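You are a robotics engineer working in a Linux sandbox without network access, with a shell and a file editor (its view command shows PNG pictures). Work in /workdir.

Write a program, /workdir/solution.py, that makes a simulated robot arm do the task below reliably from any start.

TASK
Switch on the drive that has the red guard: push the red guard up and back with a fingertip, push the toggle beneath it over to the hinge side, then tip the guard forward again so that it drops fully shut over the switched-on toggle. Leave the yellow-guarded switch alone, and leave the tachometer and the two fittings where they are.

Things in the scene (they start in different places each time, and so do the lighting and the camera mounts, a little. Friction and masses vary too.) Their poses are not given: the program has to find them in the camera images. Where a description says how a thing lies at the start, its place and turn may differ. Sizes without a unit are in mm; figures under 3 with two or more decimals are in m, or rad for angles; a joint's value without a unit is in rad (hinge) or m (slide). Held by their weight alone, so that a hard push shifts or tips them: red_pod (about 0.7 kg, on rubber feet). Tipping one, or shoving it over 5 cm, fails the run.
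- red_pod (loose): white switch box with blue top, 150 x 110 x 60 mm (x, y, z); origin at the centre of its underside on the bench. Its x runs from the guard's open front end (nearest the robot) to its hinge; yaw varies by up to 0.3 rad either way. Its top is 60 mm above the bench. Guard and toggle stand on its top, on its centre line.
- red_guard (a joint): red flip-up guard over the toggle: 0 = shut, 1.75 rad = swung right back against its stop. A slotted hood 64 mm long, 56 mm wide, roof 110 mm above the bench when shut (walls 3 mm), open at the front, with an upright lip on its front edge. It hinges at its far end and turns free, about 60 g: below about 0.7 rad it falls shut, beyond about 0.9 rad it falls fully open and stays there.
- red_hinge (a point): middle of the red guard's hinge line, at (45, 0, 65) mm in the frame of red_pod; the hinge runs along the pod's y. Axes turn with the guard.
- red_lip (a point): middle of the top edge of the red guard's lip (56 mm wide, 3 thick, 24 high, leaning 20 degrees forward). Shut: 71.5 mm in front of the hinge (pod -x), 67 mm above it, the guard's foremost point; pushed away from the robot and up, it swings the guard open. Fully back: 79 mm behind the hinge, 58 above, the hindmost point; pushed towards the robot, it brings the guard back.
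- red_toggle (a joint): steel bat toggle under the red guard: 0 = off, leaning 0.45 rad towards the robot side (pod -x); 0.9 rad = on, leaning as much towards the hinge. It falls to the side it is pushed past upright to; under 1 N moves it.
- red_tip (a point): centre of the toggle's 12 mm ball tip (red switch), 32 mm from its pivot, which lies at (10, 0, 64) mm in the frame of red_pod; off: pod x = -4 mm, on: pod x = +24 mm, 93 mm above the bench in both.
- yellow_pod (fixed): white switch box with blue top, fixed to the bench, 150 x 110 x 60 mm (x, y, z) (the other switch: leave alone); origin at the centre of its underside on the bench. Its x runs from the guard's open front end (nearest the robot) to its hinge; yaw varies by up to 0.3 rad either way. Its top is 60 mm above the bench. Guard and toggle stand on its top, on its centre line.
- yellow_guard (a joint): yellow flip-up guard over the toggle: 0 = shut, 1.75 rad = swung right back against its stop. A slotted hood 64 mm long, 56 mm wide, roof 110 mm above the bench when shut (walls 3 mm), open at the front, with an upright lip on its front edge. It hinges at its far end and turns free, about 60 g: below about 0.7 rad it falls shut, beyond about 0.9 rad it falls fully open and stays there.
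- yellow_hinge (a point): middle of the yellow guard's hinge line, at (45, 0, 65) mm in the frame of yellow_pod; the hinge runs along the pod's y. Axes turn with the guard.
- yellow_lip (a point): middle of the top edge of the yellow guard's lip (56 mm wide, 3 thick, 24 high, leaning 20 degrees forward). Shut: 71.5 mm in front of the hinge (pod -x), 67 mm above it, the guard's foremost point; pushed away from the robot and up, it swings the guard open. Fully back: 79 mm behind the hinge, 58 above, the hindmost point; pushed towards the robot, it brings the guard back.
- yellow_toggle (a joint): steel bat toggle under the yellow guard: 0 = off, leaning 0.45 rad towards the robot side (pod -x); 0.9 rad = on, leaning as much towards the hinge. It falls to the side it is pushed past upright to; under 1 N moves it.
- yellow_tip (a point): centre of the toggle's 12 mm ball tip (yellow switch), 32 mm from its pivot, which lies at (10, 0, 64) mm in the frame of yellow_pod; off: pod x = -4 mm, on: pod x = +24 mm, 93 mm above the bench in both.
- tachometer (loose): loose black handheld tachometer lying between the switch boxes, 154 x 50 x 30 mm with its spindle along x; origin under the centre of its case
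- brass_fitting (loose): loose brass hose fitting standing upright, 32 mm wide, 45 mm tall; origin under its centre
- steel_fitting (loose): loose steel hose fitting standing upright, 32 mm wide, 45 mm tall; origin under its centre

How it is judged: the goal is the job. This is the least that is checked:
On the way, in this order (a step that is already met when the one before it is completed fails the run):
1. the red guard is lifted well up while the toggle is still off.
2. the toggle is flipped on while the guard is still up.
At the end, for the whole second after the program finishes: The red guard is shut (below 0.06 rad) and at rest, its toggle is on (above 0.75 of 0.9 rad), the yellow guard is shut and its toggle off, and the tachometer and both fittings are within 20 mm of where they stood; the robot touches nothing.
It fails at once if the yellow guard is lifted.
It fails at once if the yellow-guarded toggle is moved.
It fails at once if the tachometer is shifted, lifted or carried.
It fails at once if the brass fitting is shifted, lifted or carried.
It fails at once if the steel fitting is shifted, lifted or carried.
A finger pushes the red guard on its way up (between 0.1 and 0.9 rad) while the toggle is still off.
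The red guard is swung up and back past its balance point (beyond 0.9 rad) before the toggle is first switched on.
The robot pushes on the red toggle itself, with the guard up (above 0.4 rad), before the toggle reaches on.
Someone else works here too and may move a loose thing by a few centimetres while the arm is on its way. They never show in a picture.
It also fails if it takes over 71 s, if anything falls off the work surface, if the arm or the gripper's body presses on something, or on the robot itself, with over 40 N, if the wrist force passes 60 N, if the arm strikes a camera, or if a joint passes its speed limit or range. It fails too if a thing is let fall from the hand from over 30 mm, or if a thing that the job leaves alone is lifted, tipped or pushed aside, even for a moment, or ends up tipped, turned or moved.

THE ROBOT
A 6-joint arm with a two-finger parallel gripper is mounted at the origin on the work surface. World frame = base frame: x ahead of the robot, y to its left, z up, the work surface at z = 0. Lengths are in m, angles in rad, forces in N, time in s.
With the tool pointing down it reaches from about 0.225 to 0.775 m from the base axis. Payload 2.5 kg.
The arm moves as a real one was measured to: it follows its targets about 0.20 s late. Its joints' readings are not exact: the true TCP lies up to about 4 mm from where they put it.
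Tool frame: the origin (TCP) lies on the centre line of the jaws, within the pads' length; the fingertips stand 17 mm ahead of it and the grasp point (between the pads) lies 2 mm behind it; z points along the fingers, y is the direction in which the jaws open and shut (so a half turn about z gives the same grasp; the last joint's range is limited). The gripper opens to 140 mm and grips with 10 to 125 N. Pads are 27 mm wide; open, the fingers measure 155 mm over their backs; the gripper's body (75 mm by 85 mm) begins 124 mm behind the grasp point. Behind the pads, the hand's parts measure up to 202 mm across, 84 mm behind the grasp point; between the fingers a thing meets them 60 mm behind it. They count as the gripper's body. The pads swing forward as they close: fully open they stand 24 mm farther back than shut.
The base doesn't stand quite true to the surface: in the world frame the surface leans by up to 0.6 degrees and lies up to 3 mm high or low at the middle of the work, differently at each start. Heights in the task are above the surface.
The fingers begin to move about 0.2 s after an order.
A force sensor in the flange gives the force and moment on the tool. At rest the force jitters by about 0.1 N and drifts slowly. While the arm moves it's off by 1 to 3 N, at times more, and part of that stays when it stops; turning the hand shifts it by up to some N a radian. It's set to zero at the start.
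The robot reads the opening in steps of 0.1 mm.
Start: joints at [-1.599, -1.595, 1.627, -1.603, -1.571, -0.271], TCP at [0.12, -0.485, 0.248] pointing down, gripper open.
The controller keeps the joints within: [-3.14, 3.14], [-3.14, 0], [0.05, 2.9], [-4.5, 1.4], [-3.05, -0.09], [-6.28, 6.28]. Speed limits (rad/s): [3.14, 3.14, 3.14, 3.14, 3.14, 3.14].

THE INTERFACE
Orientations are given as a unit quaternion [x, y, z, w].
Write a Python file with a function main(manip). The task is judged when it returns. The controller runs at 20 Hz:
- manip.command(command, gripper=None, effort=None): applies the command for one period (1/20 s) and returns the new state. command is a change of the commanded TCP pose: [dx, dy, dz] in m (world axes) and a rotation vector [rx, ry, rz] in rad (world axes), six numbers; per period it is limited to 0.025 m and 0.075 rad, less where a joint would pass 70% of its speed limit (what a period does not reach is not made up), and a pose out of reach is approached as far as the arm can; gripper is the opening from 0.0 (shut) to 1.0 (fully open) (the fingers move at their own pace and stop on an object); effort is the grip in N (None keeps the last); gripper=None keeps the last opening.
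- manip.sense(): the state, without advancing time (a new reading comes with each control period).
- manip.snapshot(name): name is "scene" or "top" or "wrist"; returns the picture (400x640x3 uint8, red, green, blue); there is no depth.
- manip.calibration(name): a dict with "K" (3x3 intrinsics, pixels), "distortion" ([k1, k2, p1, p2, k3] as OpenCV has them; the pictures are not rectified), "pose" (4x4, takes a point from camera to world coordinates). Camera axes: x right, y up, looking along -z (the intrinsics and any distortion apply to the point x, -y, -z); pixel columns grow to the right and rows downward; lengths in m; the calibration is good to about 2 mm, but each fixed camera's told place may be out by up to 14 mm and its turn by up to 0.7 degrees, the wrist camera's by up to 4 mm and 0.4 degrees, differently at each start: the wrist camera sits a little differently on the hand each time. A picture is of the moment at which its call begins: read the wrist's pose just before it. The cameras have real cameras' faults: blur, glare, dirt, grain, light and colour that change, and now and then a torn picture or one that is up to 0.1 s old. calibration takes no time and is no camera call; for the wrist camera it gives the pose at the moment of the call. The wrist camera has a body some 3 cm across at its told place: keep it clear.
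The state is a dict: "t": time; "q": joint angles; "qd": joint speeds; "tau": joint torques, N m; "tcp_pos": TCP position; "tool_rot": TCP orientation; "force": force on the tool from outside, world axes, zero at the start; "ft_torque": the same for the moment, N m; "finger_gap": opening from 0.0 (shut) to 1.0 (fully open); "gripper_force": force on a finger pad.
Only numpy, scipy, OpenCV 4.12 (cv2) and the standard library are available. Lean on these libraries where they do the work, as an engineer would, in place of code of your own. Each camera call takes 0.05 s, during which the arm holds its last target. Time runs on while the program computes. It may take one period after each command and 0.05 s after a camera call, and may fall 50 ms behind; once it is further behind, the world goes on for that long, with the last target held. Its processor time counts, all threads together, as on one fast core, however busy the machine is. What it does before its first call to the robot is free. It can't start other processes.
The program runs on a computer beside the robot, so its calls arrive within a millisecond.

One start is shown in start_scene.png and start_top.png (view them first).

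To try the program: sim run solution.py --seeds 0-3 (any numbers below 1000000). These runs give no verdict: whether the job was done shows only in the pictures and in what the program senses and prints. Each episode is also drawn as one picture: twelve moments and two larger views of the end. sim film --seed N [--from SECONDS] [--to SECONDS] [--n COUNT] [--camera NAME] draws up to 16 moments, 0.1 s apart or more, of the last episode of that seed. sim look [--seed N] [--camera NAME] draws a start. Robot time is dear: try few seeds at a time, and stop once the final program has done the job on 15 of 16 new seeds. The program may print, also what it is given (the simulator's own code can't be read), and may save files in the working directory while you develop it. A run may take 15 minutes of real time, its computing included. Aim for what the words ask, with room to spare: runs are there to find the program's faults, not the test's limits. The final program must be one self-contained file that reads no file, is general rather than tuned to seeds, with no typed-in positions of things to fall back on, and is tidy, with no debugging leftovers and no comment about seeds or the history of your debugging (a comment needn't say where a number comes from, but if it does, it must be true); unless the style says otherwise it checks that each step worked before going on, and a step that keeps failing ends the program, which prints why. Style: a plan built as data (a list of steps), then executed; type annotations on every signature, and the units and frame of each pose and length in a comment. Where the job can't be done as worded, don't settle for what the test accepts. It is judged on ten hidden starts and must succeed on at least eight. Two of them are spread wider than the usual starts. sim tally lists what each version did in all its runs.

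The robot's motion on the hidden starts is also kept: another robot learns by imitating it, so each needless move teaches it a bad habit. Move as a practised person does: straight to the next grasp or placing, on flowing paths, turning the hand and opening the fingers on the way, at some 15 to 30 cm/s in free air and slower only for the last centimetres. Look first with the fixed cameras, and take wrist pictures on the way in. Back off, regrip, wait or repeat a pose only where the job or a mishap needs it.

View /workdir/start_scene.png

View /workdir/start_top.png

```bash
cd /workdir; ls -la; sim --help; sim run --help; sim look --help; sim film --help; nproc; python3 -c "import cv2,scipy,numpy;print(cv2.__version__,scipy.__version__,numpy.__version__)"; python3 -c "import matplotlib"
```

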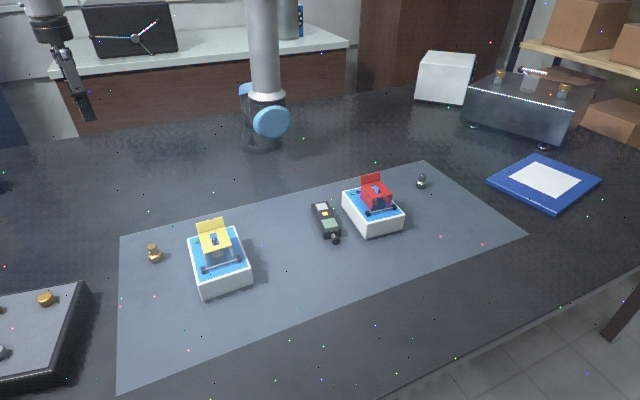

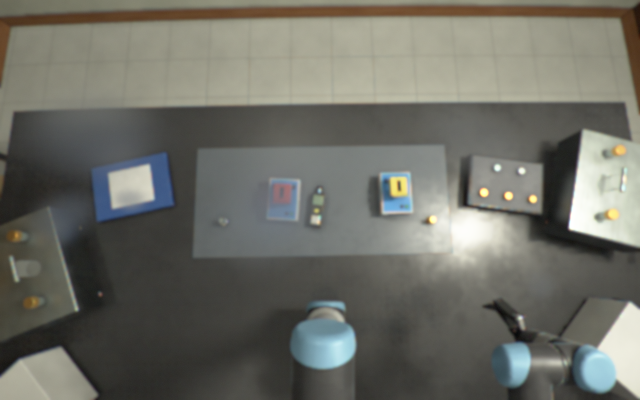

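```text
total 596
drwxr-xr-x  3 agent agent   4096 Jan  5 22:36 .
drwxr-xr-x 23 root  root    4096 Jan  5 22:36 ..
drwxr-xr-x  2 agent agent   4096 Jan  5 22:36 pics
-rw-r--r--  1 agent agent 336070 Jan  1  1970 start_scene.png
-rw-r--r--  1 agent agent 256131 Jan  1  1970 start_top.png
usage: sim [-h] {run,look,film,tally} ...

positional arguments:
  {run,look,film,tally}

options:
  -h, --help            show this help message and exit
usage: sim run [-h] [--seeds SEEDS] [--film] program

positional arguments:
  program

options:
  -h, --help     show this help message and exit
  --seeds SEEDS
  --film
usage: sim look [-h] [--seed SEED] [--camera CAMERA]

options:
  -h, --help       show this help message and exit
  --seed SEED
  --camera CAMERA
usage: sim film [-h] [--seed SEED] [--from START] [--to STOP] [--n N]
                [--camera CAMERA]

options:
  -h, --help       show this help message and exit
  --seed SEED
  --from START
  --to STOP
  --n N
  --camera CAMERA
4
4.12.0 1.16.1 2.3.5
Traceback (most recent call last):
  File "<string>", line 1, in <module>
    import matplotlib
ModuleNotFoundError: No module named 'matplotlib'
```

```bash
cd /workdir; sim look --seed 1; sim look --seed 2 --camera wrist; ls pics; mkdir -p d; cat > probe.py <<'E'
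import numpy as np, cv2
def main(manip):
    np.set_printoptions(precision=4,suppress=True)
    print(manip.sense())
    for n in ("scene","top","wrist"):
        print(n,manip.calibration(n))
        cv2.imwrite(f"d/p_{n}.png",manip.snapshot(n)[...,::-1])
E
sim run probe.py --seeds 0
```

```text
picture: /workdir/pics/look_1.png
picture: /workdir/pics/look_2.png
look_1.png
look_2.png
seed 0: ran (1.45 s)
  peaks (forces smoothed over 0.04 s; joint_speed as a share of its limit): {'wrist_N': 0.02, 'joint_speed': 0.0}
  printed:
    {'t': 0.0, 'q': array([-1.5993, -1.5945,  1.6272, -1.6035, -1.5708, -0.2713]), 'qd': array([ 0.0011, -0.0005, -0.0022, -0.0011, -0.002 , -0.0003]), 'tau': array([ -0.0607, -22.1374, -23.7301,  -2.6814,   0.0055,   0.0094]), 'tcp_pos': array([ 0.1202, -0.4853,  0.2482]), 'tool_rot': array([ 0.7875, -0.6163, -0.    ,  0.    ]), 'force': array([0., 0., 0.]), 'ft_torque': array([-0.0001, -0.001 ,  0.0006]), 'gripper_force': 0.0, 'finger_gap': 1.0004285714285712}
    scene {'K': array([[340.64,   0.  , 316.53],
           [  0.  , 339.72, 192.51],
           [  0.  ,   0.  ,   1.  ]]), 'distortion': array([ 0.057, -0.05 ,  0.   ,  0.   ,  0.   ]), 'pose': array([[ 0.4514, -0.5327,  0.7159,  1.1338],
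           [ 0.8922,  0.259 , -0.3699, -0.3081],
           [ 0.0117,  0.8057,  0.5922,  0.6235],
           [ 0.    ,  0.    ,  0.    ,  1.    ]])}
    top {'K': array([[334.8571,   0.    , 323.5   ],
           [  0.    , 334.8571, 208.6429],
           [  0.    ,   0.    ,   1.    ]]), 'distortion': array([-0.0303,  0.    ,  0.    ,  0.    ,  0.    ]), 'pose': array([[-0.013 ,  0.9856, -0.1686,  0.3343],
           [-0.9999, -0.0135, -0.0021, -0.0022],
           [-0.0044,  0.1685,  0.9857,  1.2326],
           [ 0.    ,  0.    ,  0.    ,  1.    ]])}
    wrist {'K': array([[360.3333,   0.    , 320.3333],
           [  0.    , 360.1667, 199.8333],
           [  0.    ,   0.    ,   1.    ]]), 'distortion': array([-0.028 ,  0.0185,  0.    ,  0.    ,  0.    ]), 'pose': array([[-0.9707,  0.2354,  0.0474,  0.1193],
           [-0.2401, -0.9506, -0.1968, -0.5551],
           [-0.0012, -0.2025,  0.9793,  0.4552],
           [ 0.    ,  0.    ,  0.    ,  1.    ]])}
1 run
```

View /workdir/pics/look_1.png

View /workdir/pics/look_2.png

```bash
cd /workdir; ls pics; for s in 3 4 5 6 7 8 9 10; do for c in scene top; do sim look --seed $s --camera $c >/dev/null; cp pics/look_$s.png d/look_${c}_$s.png; done; done; python3 -c "
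import cv2,numpy as np
for c in ('scene','top'):
  I=[cv2.resize(cv2.imread(f'd/look_{c}_{s}.png'),(640,400)) for s in range(3,11)]
  cv2.imwrite(f'd/m_{c}.png',np.vstack([np.hstack(I[i:i+2]) for i in range(0,8,2)]))
"
```

View /workdir/d/m_scene.png

View /workdir/d/m_top.png

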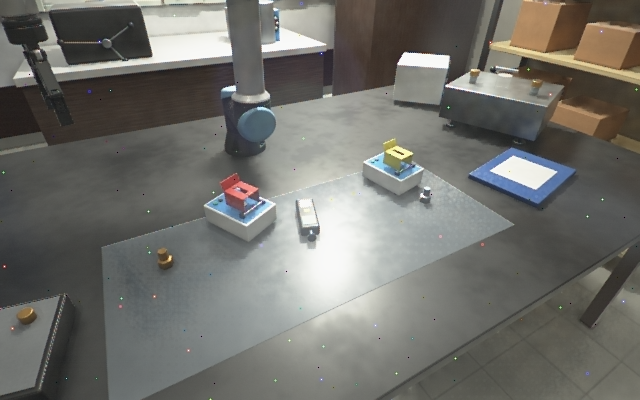

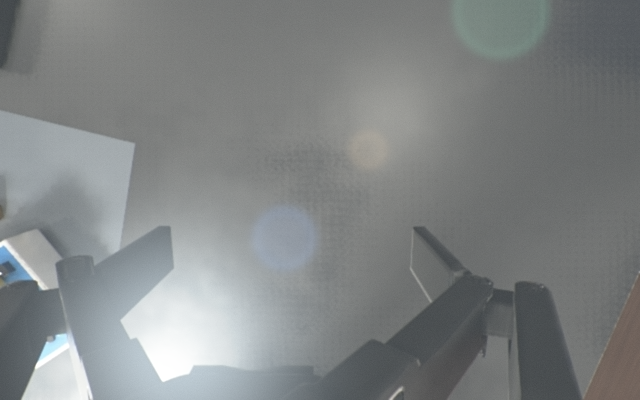

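```text
look_1.png
look_2.png
```

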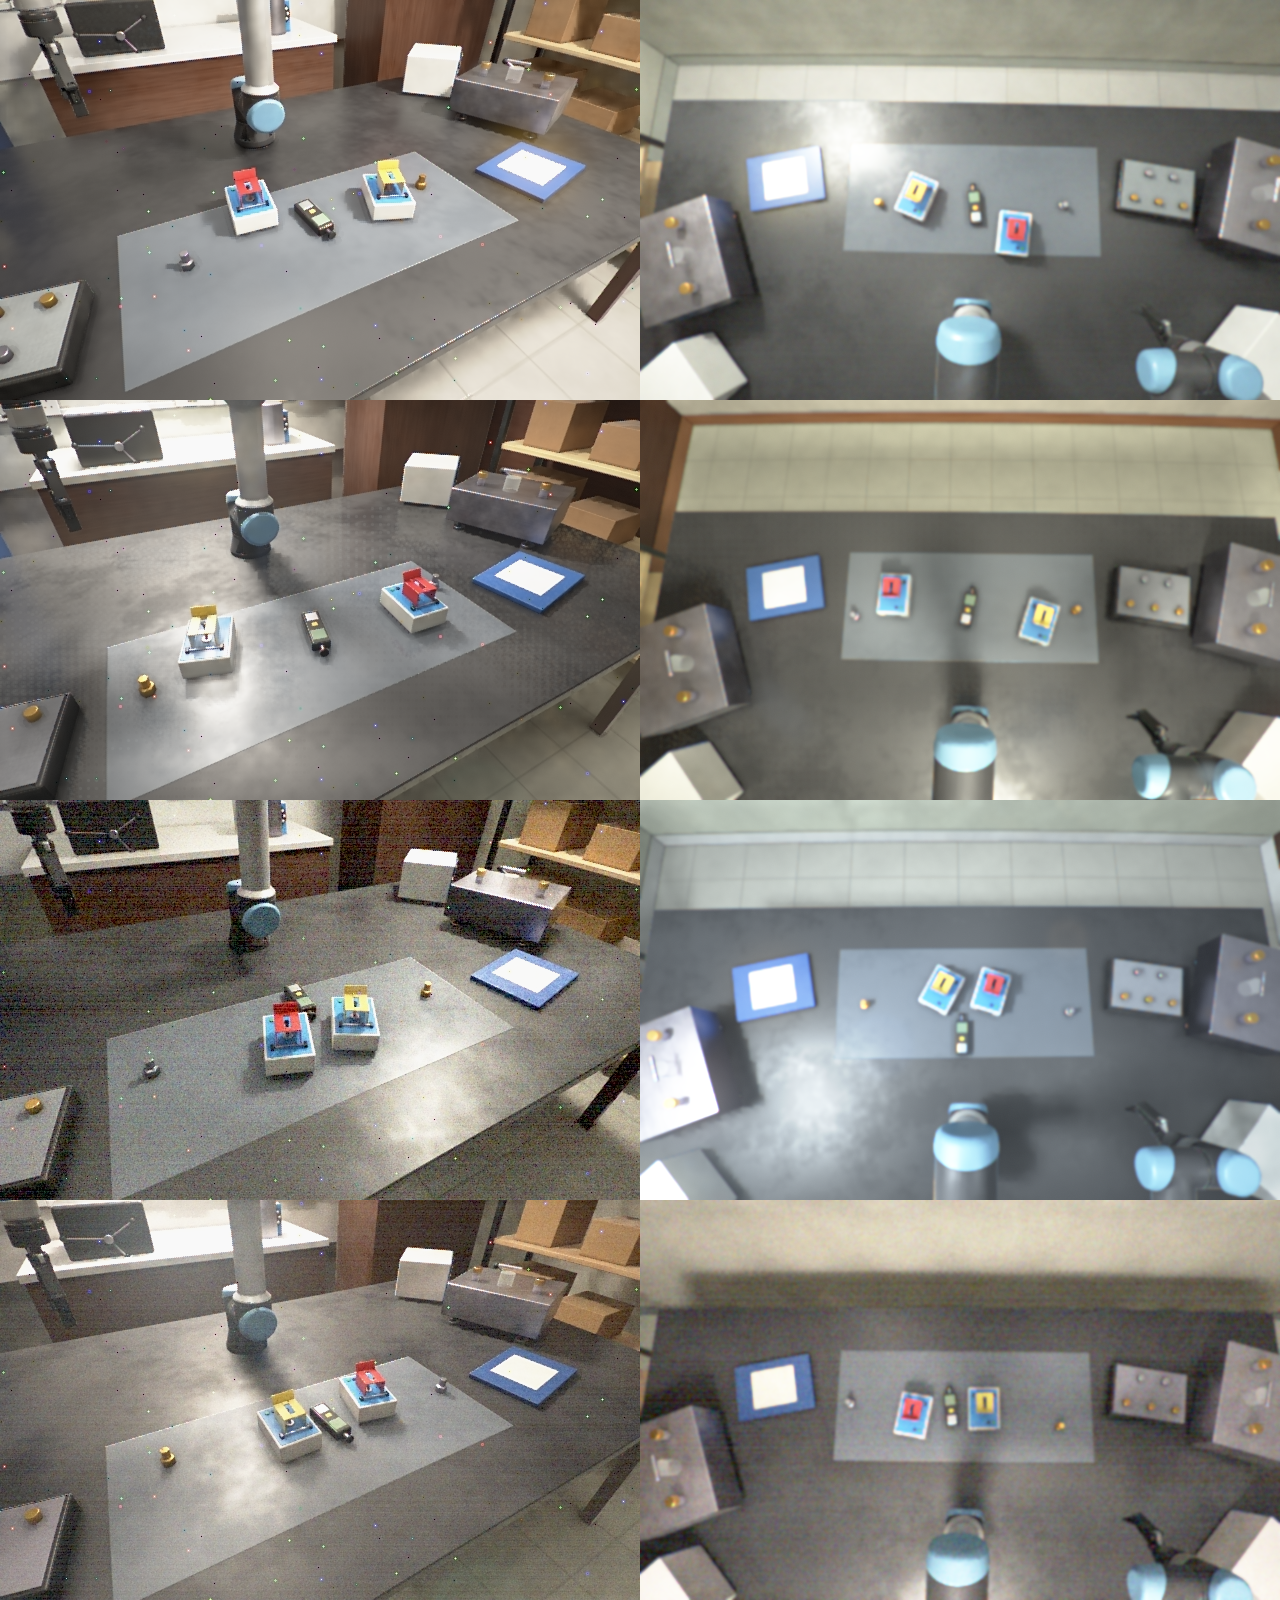

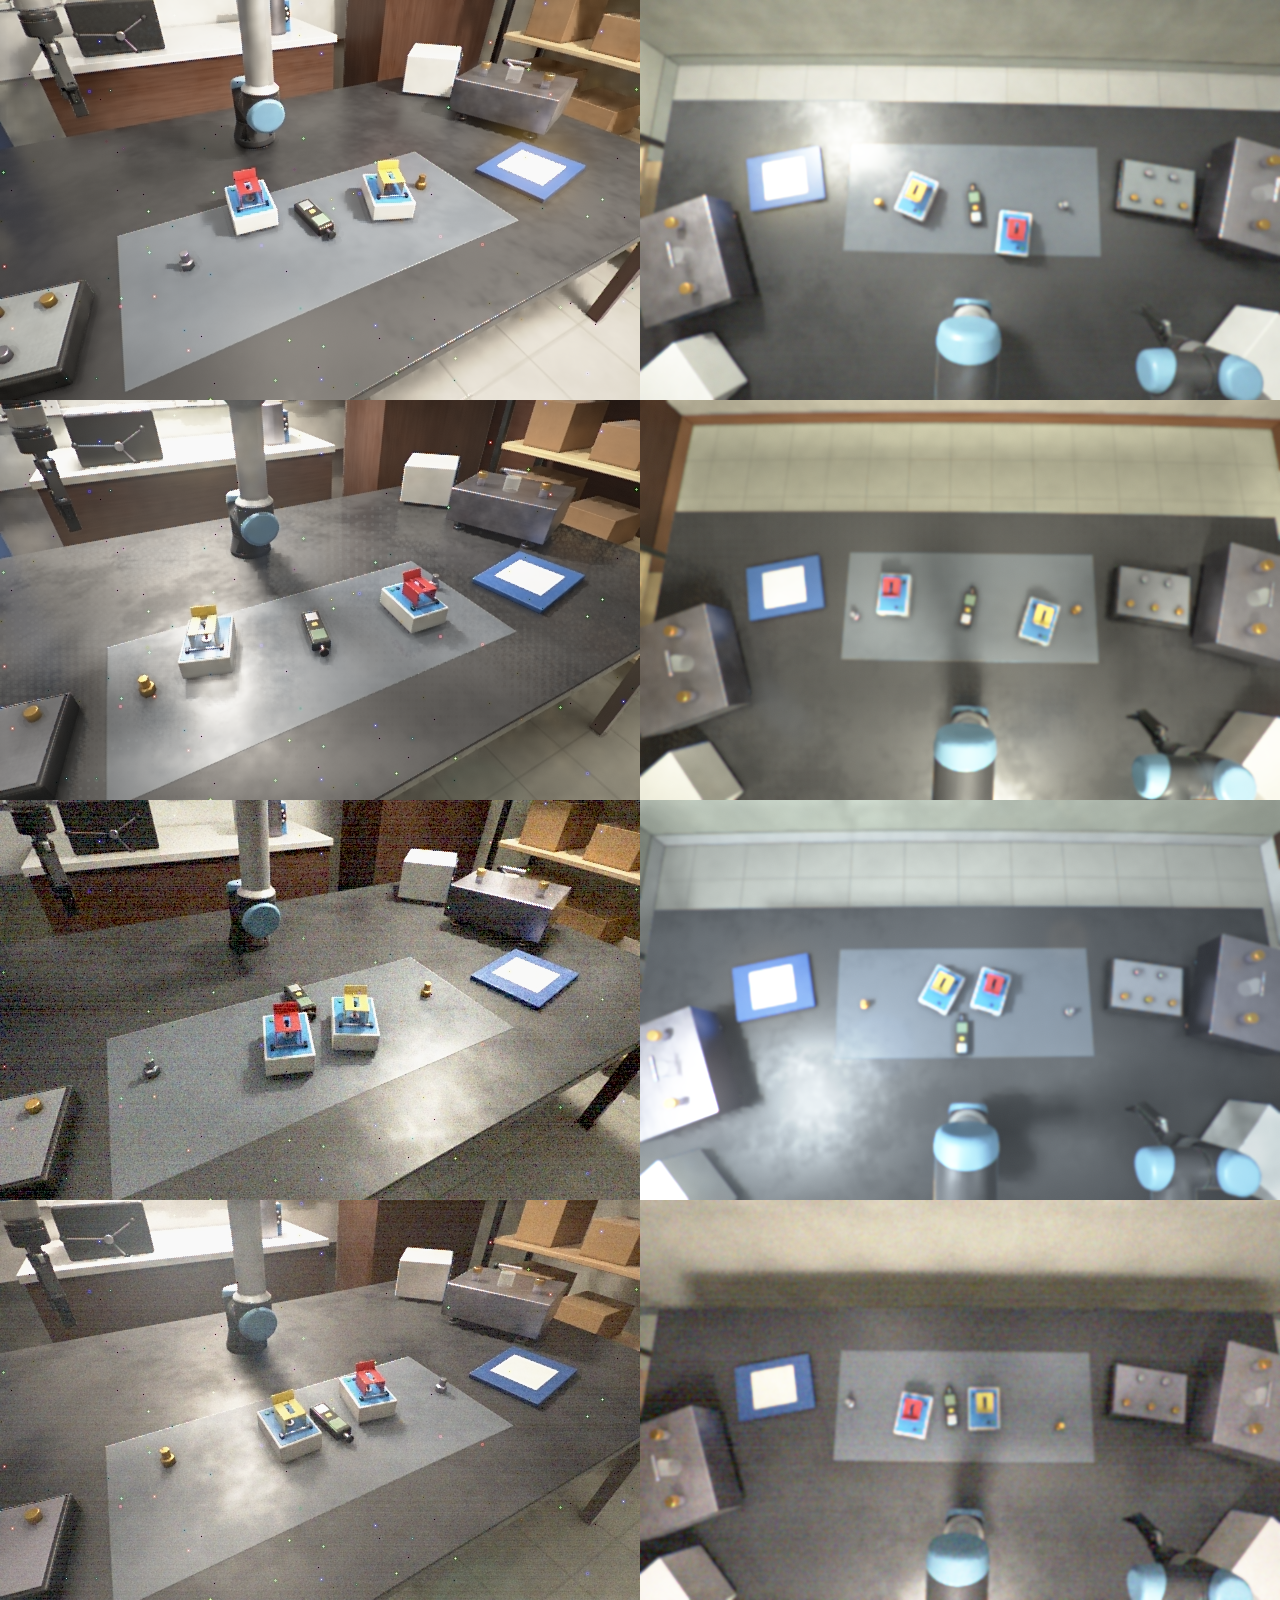

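```bash
cd /workdir; md5sum d/*.png; file d/look_*_3.png d/look_*_4.png d/m_*; ls -la pics; sim tally
```

```text
e2bd9885c89647eea82d5ab8376896f7  d/look_scene_10.png
54abdeee931f9d86e682b23a200a4ab4  d/look_scene_3.png
a69fe1508491f14d493723cdb35909e7  d/look_scene_4.png
4e394db8960da66479b03cb1e6595cc6  d/look_scene_5.png
7740760c3faaf71be53b65a754670181  d/look_scene_6.png
2a03e80c6b1af77fc1c11d1fb4ffa8c4  d/look_scene_7.png
7b748e95e15307f5020f26bd3965bfe0  d/look_scene_8.png
74fa090850b39f548b60849375a38dfe  d/look_scene_9.png
e2bd9885c89647eea82d5ab8376896f7  d/look_top_10.png
54abdeee931f9d86e682b23a200a4ab4  d/look_top_3.png
a69fe1508491f14d493723cdb35909e7  d/look_top_4.png
4e394db8960da66479b03cb1e6595cc6  d/look_top_5.png
7740760c3faaf71be53b65a754670181  d/look_top_6.png
2a03e80c6b1af77fc1c11d1fb4ffa8c4  d/look_top_7.png
7b748e95e15307f5020f26bd3965bfe0  d/look_top_8.png
74fa090850b39f548b60849375a38dfe  d/look_top_9.png
b609139a00e5a13b406a72826990ba97  d/m_scene.png
b609139a00e5a13b406a72826990ba97  d/m_top.png
4dd9d9c1ae503bda5e00fe953e3f0171  d/p_scene.png
88253d16fd2bd73ffa712095eef697f3  d/p_top.png
d27e8466a99ae3782ecebaaeef72de14  d/p_wrist.png
total 5544
drwxr-xr-x 2 agent agent   4096 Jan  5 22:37 .
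drwxr-xr-x 4 agent agent   4096 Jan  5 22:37 ..
-rw-r--r-- 1 agent agent 298968 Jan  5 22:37 look_1.png
-rw-r--r-- 1 agent agent 312227 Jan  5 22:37 look_10.png
-rw-r--r-- 1 agent agent 284102 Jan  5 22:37 look_11.png
-rw-r--r-- 1 agent agent 245333 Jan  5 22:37 look_12.png
-rw-r--r-- 1 agent agent 294098 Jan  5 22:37 look_13.png
-rw-r--r-- 1 agent agent 264291 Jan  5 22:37 look_14.png
-rw-r--r-- 1 agent agent 378298 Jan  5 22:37 look_15.png
-rw-r--r-- 1 agent agent 306899 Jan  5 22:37 look_16.png
-rw-r--r-- 1 agent agent 345966 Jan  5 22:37 look_17.png
-rw-r--r-- 1 agent agent 263786 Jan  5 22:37 look_18.png
-rw-r--r-- 1 agent agent 274490 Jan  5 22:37 look_2.png
-rw-r--r-- 1 agent agent 285582 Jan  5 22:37 look_3.png
-rw-r--r-- 1 agent agent 263619 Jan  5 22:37 look_4.png
-rw-r--r-- 1 agent agent 306353 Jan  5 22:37 look_5.png
-rw-r--r-- 1 agent agent 250646 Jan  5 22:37 look_6.png
-rw-r--r-- 1 agent agent 558693 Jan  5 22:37 look_7.png
-rw-r--r-- 1 agent agent 242541 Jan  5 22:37 look_8.png
-rw-r--r-- 1 agent agent 458295 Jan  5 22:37 look_9.png
version 1, probe.py: 1 runs, on seeds 0; peak wrist force 0 N, highest fall 0 mm, largest shift of a thing to be left alone 0 mm
The program as it stands hasn't run.
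bash: file: command not found
```

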